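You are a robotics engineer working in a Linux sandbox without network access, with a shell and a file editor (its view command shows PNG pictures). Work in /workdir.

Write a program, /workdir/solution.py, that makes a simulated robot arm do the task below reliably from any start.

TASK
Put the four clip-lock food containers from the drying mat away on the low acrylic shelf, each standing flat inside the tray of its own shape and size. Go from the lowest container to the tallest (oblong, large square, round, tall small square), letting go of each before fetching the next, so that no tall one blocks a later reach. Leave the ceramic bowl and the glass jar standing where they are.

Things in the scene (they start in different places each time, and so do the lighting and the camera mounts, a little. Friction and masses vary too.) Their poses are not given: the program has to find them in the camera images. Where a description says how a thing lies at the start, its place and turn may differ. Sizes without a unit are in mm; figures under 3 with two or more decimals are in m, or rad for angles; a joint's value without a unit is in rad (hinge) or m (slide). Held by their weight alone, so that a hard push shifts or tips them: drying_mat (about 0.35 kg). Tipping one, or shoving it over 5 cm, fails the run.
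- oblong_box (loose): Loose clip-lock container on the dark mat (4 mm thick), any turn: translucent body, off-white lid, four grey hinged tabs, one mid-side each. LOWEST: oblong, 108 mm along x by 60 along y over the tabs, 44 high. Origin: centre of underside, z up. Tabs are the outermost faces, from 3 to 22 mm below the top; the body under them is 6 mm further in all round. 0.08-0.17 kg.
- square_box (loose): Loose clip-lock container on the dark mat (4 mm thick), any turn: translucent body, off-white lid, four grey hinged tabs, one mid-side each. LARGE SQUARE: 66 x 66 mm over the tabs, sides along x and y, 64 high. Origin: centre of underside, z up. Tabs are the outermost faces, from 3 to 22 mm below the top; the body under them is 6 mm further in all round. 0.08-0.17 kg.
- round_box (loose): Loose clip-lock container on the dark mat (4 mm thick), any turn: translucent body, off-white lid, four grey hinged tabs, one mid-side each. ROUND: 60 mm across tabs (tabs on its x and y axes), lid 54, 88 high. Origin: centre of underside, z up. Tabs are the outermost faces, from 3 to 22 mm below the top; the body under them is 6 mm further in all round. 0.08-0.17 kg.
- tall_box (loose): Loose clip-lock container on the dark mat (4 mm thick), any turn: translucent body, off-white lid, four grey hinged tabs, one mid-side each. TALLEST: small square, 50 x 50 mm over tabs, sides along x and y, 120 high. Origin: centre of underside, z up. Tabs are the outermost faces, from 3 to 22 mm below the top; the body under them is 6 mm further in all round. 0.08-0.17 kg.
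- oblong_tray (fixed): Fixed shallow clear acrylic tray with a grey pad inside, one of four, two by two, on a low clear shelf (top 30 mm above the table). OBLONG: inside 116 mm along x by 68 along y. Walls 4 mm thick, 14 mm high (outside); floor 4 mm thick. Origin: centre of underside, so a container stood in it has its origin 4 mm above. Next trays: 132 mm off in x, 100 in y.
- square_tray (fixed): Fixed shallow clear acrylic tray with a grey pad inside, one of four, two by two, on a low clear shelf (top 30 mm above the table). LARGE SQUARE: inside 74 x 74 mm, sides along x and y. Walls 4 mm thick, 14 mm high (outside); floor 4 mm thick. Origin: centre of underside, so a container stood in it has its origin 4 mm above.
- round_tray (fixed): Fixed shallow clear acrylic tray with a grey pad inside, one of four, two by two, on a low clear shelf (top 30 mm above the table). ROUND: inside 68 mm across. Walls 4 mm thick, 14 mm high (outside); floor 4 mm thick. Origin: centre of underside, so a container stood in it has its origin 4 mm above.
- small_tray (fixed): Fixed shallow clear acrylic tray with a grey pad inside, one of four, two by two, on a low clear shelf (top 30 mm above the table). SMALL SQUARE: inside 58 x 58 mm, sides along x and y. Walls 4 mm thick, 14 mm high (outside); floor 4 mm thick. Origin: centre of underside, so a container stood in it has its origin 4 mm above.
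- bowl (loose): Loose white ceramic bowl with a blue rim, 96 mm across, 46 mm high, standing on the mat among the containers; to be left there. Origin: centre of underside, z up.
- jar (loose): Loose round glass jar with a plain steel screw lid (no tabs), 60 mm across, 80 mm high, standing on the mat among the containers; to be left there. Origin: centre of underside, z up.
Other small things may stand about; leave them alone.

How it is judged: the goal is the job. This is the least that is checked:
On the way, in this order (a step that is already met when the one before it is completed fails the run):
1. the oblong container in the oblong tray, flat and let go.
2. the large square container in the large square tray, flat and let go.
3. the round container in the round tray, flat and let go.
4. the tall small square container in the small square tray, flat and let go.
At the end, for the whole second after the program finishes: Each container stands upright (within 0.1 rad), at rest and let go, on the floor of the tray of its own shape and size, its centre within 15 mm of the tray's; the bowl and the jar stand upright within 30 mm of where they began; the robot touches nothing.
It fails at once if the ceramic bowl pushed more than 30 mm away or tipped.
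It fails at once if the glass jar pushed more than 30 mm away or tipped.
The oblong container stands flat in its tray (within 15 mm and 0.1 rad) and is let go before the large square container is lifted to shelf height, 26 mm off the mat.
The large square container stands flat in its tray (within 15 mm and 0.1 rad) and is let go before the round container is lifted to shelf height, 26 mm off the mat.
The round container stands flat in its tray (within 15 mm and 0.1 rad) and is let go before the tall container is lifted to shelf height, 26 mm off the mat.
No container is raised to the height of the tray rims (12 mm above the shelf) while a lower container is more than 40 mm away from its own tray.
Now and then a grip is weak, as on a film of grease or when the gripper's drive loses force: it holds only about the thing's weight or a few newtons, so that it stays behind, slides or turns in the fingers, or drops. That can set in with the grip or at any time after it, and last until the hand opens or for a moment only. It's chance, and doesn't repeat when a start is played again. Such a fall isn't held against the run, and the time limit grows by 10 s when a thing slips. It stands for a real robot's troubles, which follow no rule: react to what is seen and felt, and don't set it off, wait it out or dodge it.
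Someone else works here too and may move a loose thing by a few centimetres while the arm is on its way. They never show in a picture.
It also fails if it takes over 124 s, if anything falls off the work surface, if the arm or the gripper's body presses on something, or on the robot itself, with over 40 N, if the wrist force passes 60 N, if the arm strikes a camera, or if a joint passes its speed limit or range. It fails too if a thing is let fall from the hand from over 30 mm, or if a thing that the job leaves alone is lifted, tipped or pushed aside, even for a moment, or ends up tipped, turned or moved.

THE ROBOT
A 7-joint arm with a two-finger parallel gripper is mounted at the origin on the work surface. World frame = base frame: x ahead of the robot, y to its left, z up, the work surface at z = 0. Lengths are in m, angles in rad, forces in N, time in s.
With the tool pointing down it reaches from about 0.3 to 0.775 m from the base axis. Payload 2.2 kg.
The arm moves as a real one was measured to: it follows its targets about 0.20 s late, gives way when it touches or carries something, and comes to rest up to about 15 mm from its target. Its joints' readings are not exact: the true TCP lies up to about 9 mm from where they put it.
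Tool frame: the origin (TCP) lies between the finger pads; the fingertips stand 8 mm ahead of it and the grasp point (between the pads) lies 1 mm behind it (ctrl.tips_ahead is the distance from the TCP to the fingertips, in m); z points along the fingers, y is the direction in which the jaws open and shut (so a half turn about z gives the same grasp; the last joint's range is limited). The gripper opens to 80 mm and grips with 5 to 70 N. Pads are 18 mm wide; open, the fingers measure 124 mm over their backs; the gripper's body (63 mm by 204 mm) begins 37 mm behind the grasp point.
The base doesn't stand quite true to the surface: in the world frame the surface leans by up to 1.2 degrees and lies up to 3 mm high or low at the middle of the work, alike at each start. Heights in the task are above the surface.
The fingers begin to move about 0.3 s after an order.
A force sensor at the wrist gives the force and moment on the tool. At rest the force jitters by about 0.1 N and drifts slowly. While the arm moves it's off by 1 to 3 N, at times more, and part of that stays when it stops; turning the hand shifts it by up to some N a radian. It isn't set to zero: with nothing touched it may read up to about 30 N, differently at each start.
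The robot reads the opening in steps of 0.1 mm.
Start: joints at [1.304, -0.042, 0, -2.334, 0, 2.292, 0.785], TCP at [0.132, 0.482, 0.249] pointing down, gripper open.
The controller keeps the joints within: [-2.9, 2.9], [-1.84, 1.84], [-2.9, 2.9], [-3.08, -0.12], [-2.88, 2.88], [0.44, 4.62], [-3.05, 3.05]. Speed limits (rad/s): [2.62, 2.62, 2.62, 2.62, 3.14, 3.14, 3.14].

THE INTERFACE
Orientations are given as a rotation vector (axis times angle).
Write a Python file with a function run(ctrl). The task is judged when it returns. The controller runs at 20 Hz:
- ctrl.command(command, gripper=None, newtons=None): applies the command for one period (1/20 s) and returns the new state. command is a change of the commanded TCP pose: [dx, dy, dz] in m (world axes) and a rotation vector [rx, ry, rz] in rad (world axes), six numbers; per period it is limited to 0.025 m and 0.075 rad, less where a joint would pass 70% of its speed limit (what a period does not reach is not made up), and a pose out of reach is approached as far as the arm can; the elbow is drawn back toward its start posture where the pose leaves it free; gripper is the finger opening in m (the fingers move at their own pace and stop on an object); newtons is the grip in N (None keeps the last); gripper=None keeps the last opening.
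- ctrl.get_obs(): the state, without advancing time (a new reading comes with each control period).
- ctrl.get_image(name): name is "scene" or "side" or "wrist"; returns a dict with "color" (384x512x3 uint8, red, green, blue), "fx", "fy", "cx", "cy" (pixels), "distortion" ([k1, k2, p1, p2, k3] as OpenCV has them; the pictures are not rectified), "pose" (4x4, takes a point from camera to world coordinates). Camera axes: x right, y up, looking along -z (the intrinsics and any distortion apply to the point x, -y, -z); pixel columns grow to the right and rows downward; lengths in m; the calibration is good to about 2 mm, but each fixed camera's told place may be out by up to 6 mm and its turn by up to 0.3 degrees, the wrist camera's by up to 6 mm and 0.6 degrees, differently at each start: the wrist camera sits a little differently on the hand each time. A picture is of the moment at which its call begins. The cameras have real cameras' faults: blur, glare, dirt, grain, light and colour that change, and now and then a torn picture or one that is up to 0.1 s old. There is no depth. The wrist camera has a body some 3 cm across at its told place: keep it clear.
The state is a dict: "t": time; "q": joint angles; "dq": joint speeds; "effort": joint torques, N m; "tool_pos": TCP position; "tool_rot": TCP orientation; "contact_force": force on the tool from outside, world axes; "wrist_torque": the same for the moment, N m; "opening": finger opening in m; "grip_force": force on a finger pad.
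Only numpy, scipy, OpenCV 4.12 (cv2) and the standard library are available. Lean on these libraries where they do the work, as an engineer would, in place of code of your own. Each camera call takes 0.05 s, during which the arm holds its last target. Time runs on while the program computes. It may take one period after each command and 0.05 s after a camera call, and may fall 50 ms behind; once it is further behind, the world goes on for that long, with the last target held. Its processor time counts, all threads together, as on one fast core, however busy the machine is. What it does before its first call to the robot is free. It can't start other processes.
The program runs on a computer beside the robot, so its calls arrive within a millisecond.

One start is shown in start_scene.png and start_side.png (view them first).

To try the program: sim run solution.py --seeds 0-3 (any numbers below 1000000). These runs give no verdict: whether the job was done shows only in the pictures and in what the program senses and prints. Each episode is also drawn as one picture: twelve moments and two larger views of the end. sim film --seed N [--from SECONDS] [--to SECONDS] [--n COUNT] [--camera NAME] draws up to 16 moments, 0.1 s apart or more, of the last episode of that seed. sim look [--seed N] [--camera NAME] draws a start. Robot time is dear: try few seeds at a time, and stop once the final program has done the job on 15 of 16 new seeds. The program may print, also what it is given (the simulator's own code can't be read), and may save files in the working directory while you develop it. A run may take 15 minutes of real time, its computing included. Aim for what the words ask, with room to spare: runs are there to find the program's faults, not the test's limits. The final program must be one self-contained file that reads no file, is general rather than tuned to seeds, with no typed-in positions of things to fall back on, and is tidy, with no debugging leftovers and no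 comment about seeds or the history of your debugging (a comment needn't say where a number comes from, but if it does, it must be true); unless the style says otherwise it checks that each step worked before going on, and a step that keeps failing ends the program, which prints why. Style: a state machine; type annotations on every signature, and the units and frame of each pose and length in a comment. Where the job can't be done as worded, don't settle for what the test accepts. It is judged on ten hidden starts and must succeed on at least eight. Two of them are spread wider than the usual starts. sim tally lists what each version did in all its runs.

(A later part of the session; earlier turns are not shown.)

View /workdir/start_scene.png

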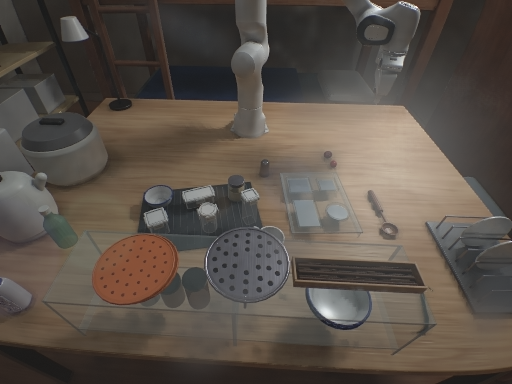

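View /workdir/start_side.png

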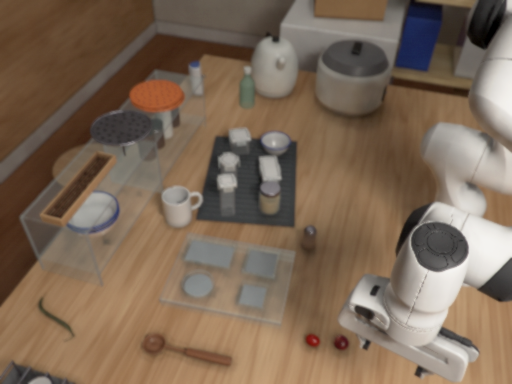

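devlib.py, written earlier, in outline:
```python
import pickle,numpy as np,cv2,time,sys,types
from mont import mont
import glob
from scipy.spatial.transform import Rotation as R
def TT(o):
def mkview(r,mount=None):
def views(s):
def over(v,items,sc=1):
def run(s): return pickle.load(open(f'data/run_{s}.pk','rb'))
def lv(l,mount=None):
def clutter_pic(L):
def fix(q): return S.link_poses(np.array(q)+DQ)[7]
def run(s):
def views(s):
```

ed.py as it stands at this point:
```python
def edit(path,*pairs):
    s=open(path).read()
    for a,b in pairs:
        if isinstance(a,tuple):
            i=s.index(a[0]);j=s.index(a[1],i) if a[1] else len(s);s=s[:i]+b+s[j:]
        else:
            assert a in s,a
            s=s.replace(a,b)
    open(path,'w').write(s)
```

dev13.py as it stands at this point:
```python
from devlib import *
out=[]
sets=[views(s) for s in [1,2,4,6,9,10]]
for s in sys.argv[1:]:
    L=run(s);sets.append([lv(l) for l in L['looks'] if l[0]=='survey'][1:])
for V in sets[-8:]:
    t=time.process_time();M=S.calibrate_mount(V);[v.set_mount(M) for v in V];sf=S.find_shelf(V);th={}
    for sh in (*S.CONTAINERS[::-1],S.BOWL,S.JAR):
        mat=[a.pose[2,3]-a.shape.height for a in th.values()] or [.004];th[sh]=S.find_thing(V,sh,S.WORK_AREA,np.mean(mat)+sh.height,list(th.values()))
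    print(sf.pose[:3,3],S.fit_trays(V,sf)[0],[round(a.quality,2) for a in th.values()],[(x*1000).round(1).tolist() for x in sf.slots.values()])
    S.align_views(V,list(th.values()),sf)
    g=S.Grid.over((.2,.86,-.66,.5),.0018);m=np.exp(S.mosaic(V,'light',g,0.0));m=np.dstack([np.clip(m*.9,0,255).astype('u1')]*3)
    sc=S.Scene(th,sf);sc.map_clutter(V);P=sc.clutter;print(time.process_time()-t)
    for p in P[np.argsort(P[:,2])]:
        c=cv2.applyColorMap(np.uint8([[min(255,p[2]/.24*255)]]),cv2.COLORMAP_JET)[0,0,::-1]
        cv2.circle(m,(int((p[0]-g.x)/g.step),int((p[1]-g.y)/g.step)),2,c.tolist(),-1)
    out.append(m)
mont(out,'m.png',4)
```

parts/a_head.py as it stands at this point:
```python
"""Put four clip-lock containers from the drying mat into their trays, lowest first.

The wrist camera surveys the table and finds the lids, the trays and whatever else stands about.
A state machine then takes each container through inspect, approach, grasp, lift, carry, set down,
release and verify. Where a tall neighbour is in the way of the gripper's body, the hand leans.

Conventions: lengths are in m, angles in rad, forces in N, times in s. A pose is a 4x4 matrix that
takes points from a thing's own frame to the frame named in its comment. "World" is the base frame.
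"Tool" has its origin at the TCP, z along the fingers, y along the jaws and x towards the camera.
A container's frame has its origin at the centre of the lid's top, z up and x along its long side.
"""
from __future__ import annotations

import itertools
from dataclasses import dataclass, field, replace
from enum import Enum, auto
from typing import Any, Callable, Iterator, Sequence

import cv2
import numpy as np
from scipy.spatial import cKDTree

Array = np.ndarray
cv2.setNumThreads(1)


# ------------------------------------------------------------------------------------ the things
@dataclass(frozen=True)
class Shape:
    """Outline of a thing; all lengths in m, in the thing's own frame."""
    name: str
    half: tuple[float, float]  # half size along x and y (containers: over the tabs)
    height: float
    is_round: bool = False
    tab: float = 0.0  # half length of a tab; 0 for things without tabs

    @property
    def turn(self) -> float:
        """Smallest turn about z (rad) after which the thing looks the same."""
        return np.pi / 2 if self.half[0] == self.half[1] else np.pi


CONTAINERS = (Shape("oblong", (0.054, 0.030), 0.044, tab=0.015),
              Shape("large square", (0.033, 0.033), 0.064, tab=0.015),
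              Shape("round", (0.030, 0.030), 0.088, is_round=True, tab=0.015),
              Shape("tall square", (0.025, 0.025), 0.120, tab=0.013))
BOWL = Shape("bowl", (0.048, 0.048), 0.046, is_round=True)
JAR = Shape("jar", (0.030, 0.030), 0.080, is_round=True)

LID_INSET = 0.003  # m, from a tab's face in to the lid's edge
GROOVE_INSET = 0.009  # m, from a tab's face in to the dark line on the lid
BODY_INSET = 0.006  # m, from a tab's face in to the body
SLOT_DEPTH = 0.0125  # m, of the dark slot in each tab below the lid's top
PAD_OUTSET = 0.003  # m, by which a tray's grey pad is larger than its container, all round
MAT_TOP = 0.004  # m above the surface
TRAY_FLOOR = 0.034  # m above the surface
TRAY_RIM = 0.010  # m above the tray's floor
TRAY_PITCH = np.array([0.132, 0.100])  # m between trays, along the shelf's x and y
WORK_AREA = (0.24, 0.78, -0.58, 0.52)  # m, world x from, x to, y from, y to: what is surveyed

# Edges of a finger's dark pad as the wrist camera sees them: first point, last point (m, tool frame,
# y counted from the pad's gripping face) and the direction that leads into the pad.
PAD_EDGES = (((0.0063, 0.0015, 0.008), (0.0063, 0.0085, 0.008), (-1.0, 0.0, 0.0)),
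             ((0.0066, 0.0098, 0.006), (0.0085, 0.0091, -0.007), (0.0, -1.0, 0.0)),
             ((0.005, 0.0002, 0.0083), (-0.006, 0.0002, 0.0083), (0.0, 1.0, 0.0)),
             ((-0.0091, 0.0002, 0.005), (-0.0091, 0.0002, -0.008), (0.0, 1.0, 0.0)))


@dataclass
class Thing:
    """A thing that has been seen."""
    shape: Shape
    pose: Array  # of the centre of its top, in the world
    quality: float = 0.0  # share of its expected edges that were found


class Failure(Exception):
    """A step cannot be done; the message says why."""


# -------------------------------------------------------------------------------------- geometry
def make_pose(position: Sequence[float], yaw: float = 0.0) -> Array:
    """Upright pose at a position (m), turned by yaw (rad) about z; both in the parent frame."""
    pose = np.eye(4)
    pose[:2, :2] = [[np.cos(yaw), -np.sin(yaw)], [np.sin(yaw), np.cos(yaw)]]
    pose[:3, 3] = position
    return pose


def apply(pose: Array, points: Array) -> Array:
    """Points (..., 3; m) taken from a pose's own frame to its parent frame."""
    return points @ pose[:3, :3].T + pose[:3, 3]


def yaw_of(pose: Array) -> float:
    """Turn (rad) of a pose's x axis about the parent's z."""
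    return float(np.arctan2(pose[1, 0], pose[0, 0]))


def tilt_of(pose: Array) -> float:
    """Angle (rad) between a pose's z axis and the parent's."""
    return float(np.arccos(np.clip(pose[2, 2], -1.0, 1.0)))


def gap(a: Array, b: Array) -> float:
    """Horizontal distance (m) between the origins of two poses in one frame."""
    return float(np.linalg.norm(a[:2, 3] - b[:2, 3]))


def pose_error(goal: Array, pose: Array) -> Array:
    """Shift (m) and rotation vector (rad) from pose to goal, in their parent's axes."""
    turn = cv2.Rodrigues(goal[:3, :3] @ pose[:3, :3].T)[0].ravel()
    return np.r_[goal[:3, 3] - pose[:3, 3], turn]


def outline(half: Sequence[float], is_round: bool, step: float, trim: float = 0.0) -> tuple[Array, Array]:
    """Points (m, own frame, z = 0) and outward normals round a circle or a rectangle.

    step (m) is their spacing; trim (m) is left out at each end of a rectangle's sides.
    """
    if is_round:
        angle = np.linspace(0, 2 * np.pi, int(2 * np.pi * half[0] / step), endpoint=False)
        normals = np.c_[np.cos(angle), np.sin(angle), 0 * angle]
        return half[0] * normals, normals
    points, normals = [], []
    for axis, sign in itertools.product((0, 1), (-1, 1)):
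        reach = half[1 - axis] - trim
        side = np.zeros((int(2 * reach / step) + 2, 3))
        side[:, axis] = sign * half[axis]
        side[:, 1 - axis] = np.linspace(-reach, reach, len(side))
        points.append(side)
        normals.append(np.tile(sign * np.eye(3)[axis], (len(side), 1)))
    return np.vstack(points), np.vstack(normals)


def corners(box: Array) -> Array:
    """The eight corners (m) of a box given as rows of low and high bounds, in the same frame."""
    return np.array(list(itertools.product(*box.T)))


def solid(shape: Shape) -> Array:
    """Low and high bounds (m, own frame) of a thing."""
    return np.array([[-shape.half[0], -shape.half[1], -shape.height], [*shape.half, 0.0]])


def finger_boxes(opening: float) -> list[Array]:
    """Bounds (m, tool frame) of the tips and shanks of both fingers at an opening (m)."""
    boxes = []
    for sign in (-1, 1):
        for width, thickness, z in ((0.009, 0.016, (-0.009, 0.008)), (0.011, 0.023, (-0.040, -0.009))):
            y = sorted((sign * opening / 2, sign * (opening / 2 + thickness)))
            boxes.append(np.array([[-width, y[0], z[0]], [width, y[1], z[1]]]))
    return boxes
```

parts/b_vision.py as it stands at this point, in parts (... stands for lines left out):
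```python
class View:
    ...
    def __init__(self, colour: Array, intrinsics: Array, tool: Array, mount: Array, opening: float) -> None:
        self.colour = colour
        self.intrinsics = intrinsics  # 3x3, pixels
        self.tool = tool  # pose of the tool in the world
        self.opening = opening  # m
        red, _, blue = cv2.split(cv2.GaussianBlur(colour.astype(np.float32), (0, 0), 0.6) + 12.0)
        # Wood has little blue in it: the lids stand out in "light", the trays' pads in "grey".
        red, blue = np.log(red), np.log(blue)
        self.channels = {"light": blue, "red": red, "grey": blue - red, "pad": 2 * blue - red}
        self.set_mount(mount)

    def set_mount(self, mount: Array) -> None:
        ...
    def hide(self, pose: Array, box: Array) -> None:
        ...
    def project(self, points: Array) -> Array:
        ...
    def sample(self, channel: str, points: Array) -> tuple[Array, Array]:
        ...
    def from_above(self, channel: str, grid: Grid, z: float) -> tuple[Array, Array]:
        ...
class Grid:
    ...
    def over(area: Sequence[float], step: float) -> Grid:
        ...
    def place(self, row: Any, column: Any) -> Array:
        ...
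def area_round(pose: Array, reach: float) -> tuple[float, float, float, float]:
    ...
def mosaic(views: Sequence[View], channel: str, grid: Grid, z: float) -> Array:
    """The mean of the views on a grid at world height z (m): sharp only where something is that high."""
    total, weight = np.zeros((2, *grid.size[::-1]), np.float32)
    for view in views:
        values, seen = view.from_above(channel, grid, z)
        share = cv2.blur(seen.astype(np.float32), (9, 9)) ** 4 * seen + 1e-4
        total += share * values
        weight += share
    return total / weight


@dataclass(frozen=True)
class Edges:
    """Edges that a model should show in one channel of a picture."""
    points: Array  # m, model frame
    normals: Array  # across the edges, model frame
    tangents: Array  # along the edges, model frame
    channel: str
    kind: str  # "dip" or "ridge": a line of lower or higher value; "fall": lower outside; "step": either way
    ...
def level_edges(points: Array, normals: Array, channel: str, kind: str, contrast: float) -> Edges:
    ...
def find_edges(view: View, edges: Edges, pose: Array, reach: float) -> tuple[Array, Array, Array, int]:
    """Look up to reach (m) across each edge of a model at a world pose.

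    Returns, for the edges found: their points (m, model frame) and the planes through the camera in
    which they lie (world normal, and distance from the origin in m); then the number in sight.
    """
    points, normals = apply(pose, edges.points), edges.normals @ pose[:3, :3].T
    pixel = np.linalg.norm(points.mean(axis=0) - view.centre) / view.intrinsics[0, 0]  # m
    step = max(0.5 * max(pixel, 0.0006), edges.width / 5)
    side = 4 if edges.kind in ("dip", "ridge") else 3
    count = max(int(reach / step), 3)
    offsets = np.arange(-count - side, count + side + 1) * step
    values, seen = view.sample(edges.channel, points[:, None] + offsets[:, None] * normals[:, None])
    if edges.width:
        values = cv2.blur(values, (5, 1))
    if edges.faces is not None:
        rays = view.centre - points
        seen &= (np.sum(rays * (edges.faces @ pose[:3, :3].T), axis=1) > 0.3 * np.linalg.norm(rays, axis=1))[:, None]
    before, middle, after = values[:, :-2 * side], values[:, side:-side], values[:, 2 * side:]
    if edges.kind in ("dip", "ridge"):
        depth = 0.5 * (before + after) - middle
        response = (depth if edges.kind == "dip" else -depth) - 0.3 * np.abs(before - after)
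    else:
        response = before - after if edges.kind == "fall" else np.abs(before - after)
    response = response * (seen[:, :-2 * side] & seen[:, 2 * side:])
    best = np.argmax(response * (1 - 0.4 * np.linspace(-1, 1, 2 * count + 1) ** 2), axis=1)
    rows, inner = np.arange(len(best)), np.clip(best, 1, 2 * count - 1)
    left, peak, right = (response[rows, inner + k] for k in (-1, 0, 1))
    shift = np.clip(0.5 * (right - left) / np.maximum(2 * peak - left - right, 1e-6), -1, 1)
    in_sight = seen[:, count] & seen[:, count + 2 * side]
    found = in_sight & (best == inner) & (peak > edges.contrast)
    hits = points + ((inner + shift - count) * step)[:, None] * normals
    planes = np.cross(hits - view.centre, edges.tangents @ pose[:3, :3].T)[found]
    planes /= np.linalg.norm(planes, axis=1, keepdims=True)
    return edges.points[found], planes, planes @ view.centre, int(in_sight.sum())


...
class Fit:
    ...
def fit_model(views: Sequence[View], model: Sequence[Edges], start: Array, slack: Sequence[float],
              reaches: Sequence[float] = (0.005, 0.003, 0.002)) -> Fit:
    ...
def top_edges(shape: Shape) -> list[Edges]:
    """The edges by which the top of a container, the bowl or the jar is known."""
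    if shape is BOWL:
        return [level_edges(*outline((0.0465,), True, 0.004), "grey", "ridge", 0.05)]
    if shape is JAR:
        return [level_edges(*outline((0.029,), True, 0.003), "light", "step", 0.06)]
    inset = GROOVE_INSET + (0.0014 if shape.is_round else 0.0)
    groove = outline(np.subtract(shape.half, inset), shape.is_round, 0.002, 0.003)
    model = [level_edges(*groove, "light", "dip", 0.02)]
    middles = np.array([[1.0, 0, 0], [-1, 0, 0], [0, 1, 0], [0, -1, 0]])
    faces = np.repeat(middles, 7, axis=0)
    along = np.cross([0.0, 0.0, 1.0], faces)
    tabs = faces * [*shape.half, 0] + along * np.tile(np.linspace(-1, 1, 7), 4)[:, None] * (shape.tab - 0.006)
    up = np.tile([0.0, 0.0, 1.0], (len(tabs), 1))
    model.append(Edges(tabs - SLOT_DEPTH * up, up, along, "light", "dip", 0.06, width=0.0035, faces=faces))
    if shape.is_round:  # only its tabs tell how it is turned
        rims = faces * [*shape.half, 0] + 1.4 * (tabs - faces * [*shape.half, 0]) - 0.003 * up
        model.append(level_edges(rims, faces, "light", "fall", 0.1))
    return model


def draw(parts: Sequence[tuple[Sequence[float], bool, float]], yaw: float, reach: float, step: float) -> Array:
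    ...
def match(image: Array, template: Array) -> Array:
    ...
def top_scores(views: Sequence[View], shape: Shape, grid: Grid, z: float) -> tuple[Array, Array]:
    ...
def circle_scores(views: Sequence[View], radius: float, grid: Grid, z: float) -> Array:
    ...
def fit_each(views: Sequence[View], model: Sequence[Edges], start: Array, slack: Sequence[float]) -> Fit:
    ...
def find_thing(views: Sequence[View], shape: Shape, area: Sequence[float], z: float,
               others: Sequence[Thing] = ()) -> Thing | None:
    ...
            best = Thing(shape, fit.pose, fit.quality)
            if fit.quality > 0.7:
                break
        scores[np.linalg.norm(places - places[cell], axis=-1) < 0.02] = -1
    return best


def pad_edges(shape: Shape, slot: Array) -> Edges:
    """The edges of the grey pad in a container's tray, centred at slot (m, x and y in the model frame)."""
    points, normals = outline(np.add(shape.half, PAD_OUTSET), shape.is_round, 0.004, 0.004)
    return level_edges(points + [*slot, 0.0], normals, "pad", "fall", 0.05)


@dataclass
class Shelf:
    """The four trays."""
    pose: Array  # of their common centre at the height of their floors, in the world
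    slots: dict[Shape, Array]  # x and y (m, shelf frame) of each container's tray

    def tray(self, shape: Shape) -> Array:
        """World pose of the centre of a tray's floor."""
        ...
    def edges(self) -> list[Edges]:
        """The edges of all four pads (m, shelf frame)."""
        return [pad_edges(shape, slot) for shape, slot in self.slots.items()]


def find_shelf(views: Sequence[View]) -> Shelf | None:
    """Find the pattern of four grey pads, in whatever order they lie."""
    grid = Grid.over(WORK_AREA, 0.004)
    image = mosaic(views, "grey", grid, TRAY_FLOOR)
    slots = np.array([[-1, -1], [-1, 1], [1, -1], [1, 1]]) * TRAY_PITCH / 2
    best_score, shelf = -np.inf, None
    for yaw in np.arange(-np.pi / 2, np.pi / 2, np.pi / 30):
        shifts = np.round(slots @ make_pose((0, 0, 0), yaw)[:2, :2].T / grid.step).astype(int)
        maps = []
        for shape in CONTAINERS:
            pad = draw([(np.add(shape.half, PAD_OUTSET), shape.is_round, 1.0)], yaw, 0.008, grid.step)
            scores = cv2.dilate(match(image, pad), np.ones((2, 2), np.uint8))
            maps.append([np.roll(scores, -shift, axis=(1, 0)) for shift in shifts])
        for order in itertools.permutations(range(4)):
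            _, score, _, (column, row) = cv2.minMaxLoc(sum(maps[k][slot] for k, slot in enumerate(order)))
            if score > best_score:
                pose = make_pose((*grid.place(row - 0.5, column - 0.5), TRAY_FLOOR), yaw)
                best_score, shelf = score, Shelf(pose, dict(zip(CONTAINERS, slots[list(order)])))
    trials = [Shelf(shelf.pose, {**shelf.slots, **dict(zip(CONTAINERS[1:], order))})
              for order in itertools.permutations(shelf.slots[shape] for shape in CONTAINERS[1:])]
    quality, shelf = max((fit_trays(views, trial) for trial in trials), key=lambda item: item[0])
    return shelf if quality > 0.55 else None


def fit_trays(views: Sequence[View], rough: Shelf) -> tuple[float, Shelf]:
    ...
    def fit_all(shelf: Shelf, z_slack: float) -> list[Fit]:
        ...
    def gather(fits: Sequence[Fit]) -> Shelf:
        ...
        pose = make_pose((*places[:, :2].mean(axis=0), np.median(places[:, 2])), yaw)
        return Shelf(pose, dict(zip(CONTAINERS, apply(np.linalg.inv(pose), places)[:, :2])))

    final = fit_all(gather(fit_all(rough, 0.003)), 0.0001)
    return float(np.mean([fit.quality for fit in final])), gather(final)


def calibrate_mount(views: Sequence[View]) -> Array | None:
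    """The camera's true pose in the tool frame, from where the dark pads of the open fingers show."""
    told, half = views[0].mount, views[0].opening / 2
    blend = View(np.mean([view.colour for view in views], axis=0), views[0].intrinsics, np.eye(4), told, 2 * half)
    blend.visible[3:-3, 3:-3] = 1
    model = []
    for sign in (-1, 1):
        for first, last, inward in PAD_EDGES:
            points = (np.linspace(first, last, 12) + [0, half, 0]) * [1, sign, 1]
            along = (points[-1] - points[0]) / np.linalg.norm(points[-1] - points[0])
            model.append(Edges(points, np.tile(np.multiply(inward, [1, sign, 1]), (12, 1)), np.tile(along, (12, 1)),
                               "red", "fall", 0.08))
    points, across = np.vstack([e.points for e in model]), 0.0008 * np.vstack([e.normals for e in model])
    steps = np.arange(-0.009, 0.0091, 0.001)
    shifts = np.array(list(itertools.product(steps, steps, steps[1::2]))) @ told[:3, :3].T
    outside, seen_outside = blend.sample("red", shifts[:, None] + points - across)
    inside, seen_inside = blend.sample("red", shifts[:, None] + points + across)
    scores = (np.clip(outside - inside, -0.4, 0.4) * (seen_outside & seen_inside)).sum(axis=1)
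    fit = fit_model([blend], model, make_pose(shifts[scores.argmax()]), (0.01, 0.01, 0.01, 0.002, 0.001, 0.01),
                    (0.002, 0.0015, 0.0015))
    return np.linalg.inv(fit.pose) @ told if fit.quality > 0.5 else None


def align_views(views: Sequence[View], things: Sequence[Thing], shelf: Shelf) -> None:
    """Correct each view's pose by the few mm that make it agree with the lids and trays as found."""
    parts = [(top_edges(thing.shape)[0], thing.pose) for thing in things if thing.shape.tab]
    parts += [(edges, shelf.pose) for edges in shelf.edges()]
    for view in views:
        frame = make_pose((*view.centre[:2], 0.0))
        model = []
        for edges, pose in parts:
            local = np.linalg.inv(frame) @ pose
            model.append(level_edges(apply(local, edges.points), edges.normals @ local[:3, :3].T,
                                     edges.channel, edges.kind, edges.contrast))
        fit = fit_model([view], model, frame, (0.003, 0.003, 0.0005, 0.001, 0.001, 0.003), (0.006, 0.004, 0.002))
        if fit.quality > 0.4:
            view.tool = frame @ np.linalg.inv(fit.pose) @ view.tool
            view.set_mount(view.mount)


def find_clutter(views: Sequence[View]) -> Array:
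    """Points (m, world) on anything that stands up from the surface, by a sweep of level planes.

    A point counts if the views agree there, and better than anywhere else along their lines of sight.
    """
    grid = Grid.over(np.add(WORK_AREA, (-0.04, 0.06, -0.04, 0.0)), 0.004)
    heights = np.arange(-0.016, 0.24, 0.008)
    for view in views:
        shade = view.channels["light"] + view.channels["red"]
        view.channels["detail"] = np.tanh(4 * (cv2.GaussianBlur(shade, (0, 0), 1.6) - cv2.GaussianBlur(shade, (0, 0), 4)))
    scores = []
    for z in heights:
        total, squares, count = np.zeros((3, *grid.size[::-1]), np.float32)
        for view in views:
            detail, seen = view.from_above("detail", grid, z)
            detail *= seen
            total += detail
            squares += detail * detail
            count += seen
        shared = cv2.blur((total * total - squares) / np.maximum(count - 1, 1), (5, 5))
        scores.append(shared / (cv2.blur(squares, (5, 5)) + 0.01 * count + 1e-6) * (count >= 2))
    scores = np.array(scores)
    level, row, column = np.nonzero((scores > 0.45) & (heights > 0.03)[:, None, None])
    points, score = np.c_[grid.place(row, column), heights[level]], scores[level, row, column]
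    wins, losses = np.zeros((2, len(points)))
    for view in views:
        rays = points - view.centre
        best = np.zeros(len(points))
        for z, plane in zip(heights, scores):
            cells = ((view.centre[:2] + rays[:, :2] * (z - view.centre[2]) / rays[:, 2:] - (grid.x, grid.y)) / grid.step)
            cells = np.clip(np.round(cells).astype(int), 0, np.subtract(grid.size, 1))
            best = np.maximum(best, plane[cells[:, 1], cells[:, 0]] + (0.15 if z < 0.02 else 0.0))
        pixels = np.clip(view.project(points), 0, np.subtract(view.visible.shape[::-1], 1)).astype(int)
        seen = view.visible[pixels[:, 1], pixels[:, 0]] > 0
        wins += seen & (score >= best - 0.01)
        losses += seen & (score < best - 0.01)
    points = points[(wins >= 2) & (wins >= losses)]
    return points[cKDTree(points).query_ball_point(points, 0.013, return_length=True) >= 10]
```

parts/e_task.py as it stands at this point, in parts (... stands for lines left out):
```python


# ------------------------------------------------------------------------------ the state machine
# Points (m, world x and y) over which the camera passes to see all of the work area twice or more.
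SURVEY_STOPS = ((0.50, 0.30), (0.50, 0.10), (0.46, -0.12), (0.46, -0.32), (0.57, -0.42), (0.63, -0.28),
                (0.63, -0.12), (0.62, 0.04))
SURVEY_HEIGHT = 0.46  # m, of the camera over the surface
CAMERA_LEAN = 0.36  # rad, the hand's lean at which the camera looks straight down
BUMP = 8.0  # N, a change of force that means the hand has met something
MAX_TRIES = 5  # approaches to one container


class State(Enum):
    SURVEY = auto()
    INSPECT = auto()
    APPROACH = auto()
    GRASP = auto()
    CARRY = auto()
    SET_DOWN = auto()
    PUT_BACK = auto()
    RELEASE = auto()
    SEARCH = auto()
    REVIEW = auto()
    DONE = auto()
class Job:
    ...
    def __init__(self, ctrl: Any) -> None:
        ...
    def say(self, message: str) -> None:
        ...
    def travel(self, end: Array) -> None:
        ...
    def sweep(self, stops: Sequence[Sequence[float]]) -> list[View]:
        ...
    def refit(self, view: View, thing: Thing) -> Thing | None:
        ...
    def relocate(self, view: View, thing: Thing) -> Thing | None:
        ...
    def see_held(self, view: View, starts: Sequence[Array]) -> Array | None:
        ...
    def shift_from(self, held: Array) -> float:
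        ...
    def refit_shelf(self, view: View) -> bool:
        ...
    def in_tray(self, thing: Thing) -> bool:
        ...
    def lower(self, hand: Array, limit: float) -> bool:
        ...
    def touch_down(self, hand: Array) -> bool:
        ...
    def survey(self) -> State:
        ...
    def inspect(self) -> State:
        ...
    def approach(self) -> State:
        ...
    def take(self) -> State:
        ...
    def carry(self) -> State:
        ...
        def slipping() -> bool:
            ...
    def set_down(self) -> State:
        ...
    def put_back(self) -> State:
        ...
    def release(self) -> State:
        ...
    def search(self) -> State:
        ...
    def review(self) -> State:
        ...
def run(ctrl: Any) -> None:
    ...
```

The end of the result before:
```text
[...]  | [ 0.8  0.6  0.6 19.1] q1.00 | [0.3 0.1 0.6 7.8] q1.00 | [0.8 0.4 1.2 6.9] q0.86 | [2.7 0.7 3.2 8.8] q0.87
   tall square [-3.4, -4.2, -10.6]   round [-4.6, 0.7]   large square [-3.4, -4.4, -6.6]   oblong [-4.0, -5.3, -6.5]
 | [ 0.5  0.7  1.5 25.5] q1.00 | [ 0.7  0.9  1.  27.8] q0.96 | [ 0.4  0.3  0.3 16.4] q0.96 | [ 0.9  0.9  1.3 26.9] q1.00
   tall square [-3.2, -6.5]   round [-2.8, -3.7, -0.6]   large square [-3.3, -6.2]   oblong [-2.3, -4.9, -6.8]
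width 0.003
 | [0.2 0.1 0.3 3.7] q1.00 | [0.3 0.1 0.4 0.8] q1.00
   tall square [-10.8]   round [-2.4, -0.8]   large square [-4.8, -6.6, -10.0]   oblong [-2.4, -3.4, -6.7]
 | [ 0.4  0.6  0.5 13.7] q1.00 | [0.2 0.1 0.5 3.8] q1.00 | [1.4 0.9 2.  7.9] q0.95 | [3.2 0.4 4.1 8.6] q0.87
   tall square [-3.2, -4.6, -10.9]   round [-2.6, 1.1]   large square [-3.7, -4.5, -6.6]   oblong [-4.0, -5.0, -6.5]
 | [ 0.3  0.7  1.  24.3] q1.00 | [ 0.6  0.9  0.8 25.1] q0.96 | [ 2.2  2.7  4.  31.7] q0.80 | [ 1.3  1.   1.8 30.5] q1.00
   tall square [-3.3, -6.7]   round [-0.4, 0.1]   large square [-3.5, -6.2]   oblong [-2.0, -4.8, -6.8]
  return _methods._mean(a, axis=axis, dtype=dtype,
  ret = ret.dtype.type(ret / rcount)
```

```bash
cd /workdir; cat > dev16.py <<'E'
from devlib import *
out=[]
f0=S.fit_trays;S.fit_trays=lambda v,t:(lambda r:(r[0]+.3,r[1]))(f0(v,t))
for s in (0,6,9):
    V=survey(s);sf=S.find_shelf(V);sf.slots={k:np.sign(x)*S.TRAY_PITCH/2 for k,x in sf.slots.items()}
    for v in V[:2]:
        v.channels['pad']=1.4*v.channels['light']-v.channels['red']
        f=S.fit_model([v],sf.edges(),sf.pose,(.02,.02,.02,.002,.002,.2),(.009,.006,.004,.003,.002));print(s,f.pose[:3,3],S.yaw_of(f.pose),f.quality)
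        u,w=np.meshgrid(np.arange(-350,351)*.0004,np.arange(-270,271)*.0004)
        c=cv2.remap(v.colour,v.project(S.apply(f.pose,np.stack([u,w,0*u],-1))),None,cv2.INTER_CUBIC);c=np.clip((c-c.mean())*2.+128,0,255).astype('u1')
        for k in sf.edges():
            for p in k.points: cv2.circle(c,(int(round(p[0]/.0004+350)),int(round(p[1]/.0004+270))),1,(255,0,0),-1)
        out.append(c)
mont(out,'m.png',2)
E
python3 dev16.py
```

View /workdir/m.png

```text
0 [0.47   0.3258 0.0364] -0.19020921366464738 0.5655430711610487
0 [0.4718 0.32   0.046 ] -0.2251572899960011 0.44155844155844154
6 [0.5239 0.3401 0.0361] -0.053870873249672414 0.7565543071161048
6 [0.5247 0.337  0.0417] -0.06045703186969509 0.5608465608465608
9 [0.5751 0.2877 0.0372] 0.1056546332377741 0.8164794007490637
9 [0.5756 0.2873 0.0369] 0.10728194931900921 0.8352059925093633
```

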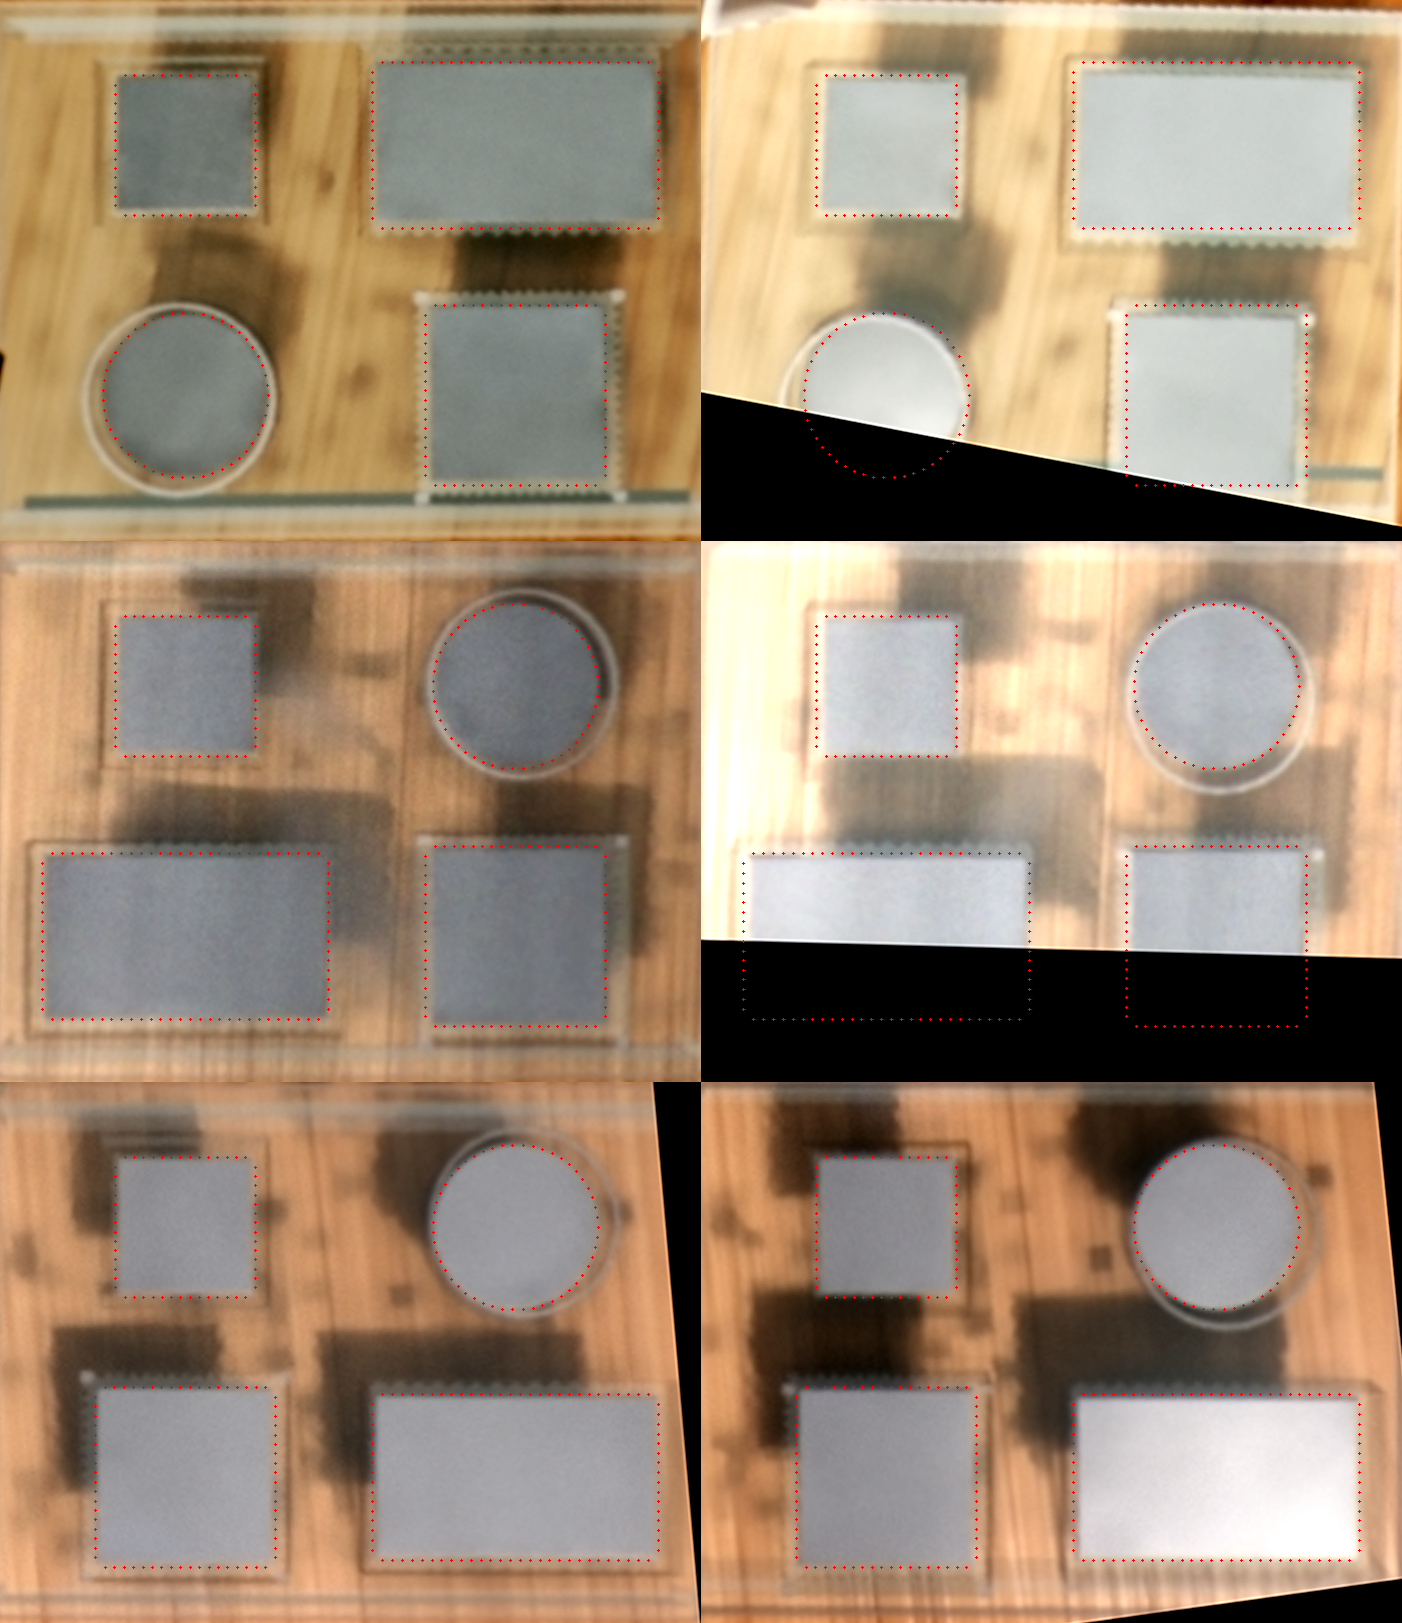

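```bash
cd /workdir; python3 - <<'E'
from ed import edit
edit('parts/a_head.py',("GROOVE_INSET = 0.009 ","GROOVE_INSET = 0.0092 "),("PAD_OUTSET = 0.003","PAD_OUTSET = 0.002"),
("BODY_INSET = 0.006  # m, from a tab's face in to the body\n","BODY_INSET = 0.006  # m, from a tab's face in to the body\n"))
edit('parts/b_vision.py',
('"pad": 2 * blue - red}','"both": cv2.merge([red, blue])}'),
('''kind: str  # "dip" or "ridge": a line of lower or higher value; "fall": lower outside; "step": either way''',
'''# "dip" or "ridge": a line of lower or higher value; "fall": lower outside; "step": either way;
    # "border": the end of a patch of even colour
    kind: str'''),
('''    else:
        response = before - after if''','''    elif edges.kind == "border":
        deeper = np.concatenate([before[:, :1].repeat(2 * side, axis=1), before[:, :-2 * side]], axis=1)[:, :2 * count + 1]
        response = (0.1 * np.arctan(10 * np.linalg.norm(after - before, axis=2))
                    - 0.6 * np.linalg.norm(before - deeper, axis=2))
    else:
        response = before - after if'''),
("(0.0014 if shape.is_round else 0.0)","(0.0012 if shape.is_round else 0.0)"),
('model = [level_edges(*groove, "light", "dip", 0.02)]','model = [replace(level_edges(*groove, "light", "dip", 0.02), width=0.0 if shape.is_round else 0.0022)]'),
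('''    step = max(0.5 * max(pixel, 0.0006), edges.width / 5)''','''    step = max(0.5 * max(pixel, 0.0006), edges.width / 5)'''),
('''    if edges.width:
''','''    if edges.width > 3 * step:
'''),
(("def pad_edges","@dataclass\nclass Shelf"),''),
('''        return [pad_edges(shape, slot) for shape, slot in self.slots.items()]''','''        model = []
        for shape, slot in self.slots.items():
            points, normals = outline(np.add(shape.half, PAD_OUTSET), shape.is_round, 0.004, 0.004)
            model.append(level_edges(points + [*slot, 0.0], normals, "both", "border", 0.02))
        return model'''),
('"""The four trays."""','"""The four trays, which stand two by two."""'),
(("    trials = [Shelf(","def calibrate_mount"),'''    views = [view for view in views if gap(view.tool, shelf.pose) < 0.4]
    trials = [Shelf(shelf.pose, {**shelf.slots, **dict(zip(CONTAINERS[1:], order))})
              for order in itertools.permutations(shelf.slots[shape] for shape in CONTAINERS[1:])]
    slack, reaches = (0.02, 0.02, 0.001, 0.0005, 0.0005, 0.2), (0.008, 0.005, 0.003, 0.002)
    fit, shelf = max(((fit_model(views, trial.edges(), trial.pose, slack, reaches), trial) for trial in trials),
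                     key=lambda item: item[0].quality)
    return replace(shelf, pose=fit.pose) if fit.quality > 0.3 else None


'''),
(("    wins, losses = ","    points = points[(wins"),'''    wins, losses = np.zeros((2, len(points)))
    for view in views:
        rays = points - view.centre
        rival = np.zeros(len(points))
        for z, plane in zip(heights, scores):
            cells = (view.centre[:2] + rays[:, :2] * (z - view.centre[2]) / rays[:, 2:] - (grid.x, grid.y)) / grid.step
            cells = np.clip(np.round(cells).astype(int), 0, np.subtract(grid.size, 1))
            lead = np.where(np.abs(z - points[:, 2]) > 0.02, 0.15, -0.02)  # by which the point must beat this one
            rival = np.maximum(rival, plane[cells[:, 1], cells[:, 0]] + lead)
        pixels = np.clip(view.project(points), 0, np.subtract(view.visible.shape[::-1], 1)).astype(int)
        seen = view.visible[pixels[:, 1], pixels[:, 0]] > 0
        wins += seen & (score >= rival)
        losses += seen & (score < rival)
'''),
("(-0.04, 0.06, -0.04, 0.0)","(-0.04, 0.12, -0.08, 0.0)"),
)
edit('parts/e_task.py',("(0.57, -0.42), (0.63, -0.28),\n                (0.63, -0.12), (0.62, 0.04))","(0.57, -0.43), (0.65, -0.30),\n                (0.60, -0.13), (0.65, 0.04))"))
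E
cat > dev13.py <<'E'
from devlib import *
out=[]
for s in sys.argv[1:]:
    V=survey(s[1:] if s[0]=='s' else int(s))
    t=time.process_time();sf=S.find_shelf(V);th={}
    for sh in (*S.CONTAINERS[::-1],S.BOWL,S.JAR):
        mat=[a.pose[2,3]-a.shape.height for a in th.values()] or [.004];th[sh]=S.find_thing(V,sh,S.WORK_AREA,np.mean(mat)+sh.height,list(th.values()))
    print(s,sf.pose[:3,3],round(S.fit_model(V,sf.edges(),sf.pose,[.001]*6).quality,2),[a and round(a.quality,2) for a in th.values()],(np.array(mat)*1000).round())
    th={k:a for k,a in th.items() if a}
    F=[S.fit_model([v],sf.edges(),sf.pose,(.02,.02,.02,.001,.001,.1),(.008,.005,.003,.002)) for v in V];print('    ',[((S.pose_error(f.pose,sf.pose)*1000)[[0,1,2,5]].round(1).tolist(),round(f.quality,2)) for f in F if f.sight>100])
    S.align_views(V,list(th.values()),sf)
    g=S.Grid.over((.2,.86,-.66,.5),.0018);m=np.exp(S.mosaic(V,'light',g,0.0));m=np.dstack([np.clip(m*.9,0,255).astype('u1')]*3)
    sc=S.Scene(th,sf);sc.map_clutter(V);P=sc.clutter
    for p in P[np.argsort(P[:,2])]:
        c=cv2.applyColorMap(np.uint8([[min(255,p[2]/.24*255)]]),cv2.COLORMAP_JET)[0,0,::-1]
        cv2.circle(m,(int((p[0]-g.x)/g.step),int((p[1]-g.y)/g.step)),2,c.tolist(),-1)
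    out.append(m)
mont(out,'m.png',4)
E
python3 dev13.py 0 1 2 6 9 s4 s10 s1
```

View /workdir/m.png

```text
0 [0.471  0.3262 0.0372] 0.63 [0.91, 0.72, 0.86, 0.68, 0.72, 0.73] [-4. -2. -4. -2. -3.]
     [([-0.4, -0.4, -2.0, -1.3], 0.66), ([0.3, -0.4, 1.8, -2.4], 0.69), ([2.2, -3.9, 7.2, -3.3], 0.7)]
1 [0.4518 0.2642 0.0346] 0.69 [0.96, 0.84, 1.0, 1.0, 0.63, 0.62] [-1.  1. -1. -0. -1.]
     [([-0.2, -0.2, -0.6, 0.9], 0.67), ([0.1, 0.1, 0.4, -1.2], 0.66), ([-0.5, 0.4, -3.1, 5.3], 0.71)]
2 [0.5514 0.2174 0.0335] 0.74 [1.0, 0.85, 0.95, 1.0, 0.86, 0.62] [-1. -1. -2.  1. -1.]
     [([-0.0, -0.2, -0.2, 3.0], 0.82), ([0.4, 0.6, -0.7, 2.5], 0.74), ([-0.7, 2.1, -4.6, 2.7], 0.78), ([-0.1, 0.3, -0.3, -5.0], 0.8)]
6 [0.5244 0.3403 0.0354] 0.58 [1.0, 0.86, 1.0, 1.0, 0.81, 0.57] [-1. -1. -0. -0. -0.]
     [([-0.3, -0.3, 0.3, -2.4], 0.72), ([0.5, -1.2, 3.2, -7.0], 0.51), ([2.8, -8.3, 12.0, 0.8], 0.65)]
9 [0.5758 0.2878 0.0355] 0.7 [1.0, 0.85, 1.0, 0.99, 1.0, 0.71] [ 2. -0.  1.  0.  1.]
     [([-0.1, -0.1, 0.5, -3.5], 0.72), ([0.2, 0.2, -0.1, 1.0], 0.67), ([0.5, -0.9, -0.2, -4.5], 0.71)]
s4 [0.5875 0.1718 0.034 ] 0.64 [1.0, 0.86, 0.96, 0.97, 0.88, 0.63] [-1.  4. -7.  1. -1.]
     [([0.5, -0.4, -1.5, 2.7], 0.84), ([0.0, 0.1, 2.4, -4.7], 0.71), ([-0.5, -2.2, 4.9, -7.0], 0.63)]
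s10 [0.4422 0.3164 0.0358] 0.69 [1.0, 0.85, 0.98, 0.97, 0.54, 0.7] [-2. -4. -0.  0. -1.]
     [([-0.1, -0.1, -0.3, -1.1], 0.75), ([0.5, -0.1, 3.2, -7.4], 0.73)]
s1 [0.4517 0.2637 0.0351] 0.72 [0.97, 0.86, 1.0, 0.98, 0.68, 0.76] [ 0. -1. -3. -1. -1.]
     [([-0.2, -0.2, 0.1, 1.5], 0.69), ([0.0, 0.1, -0.2, -1.7], 0.72)]
```

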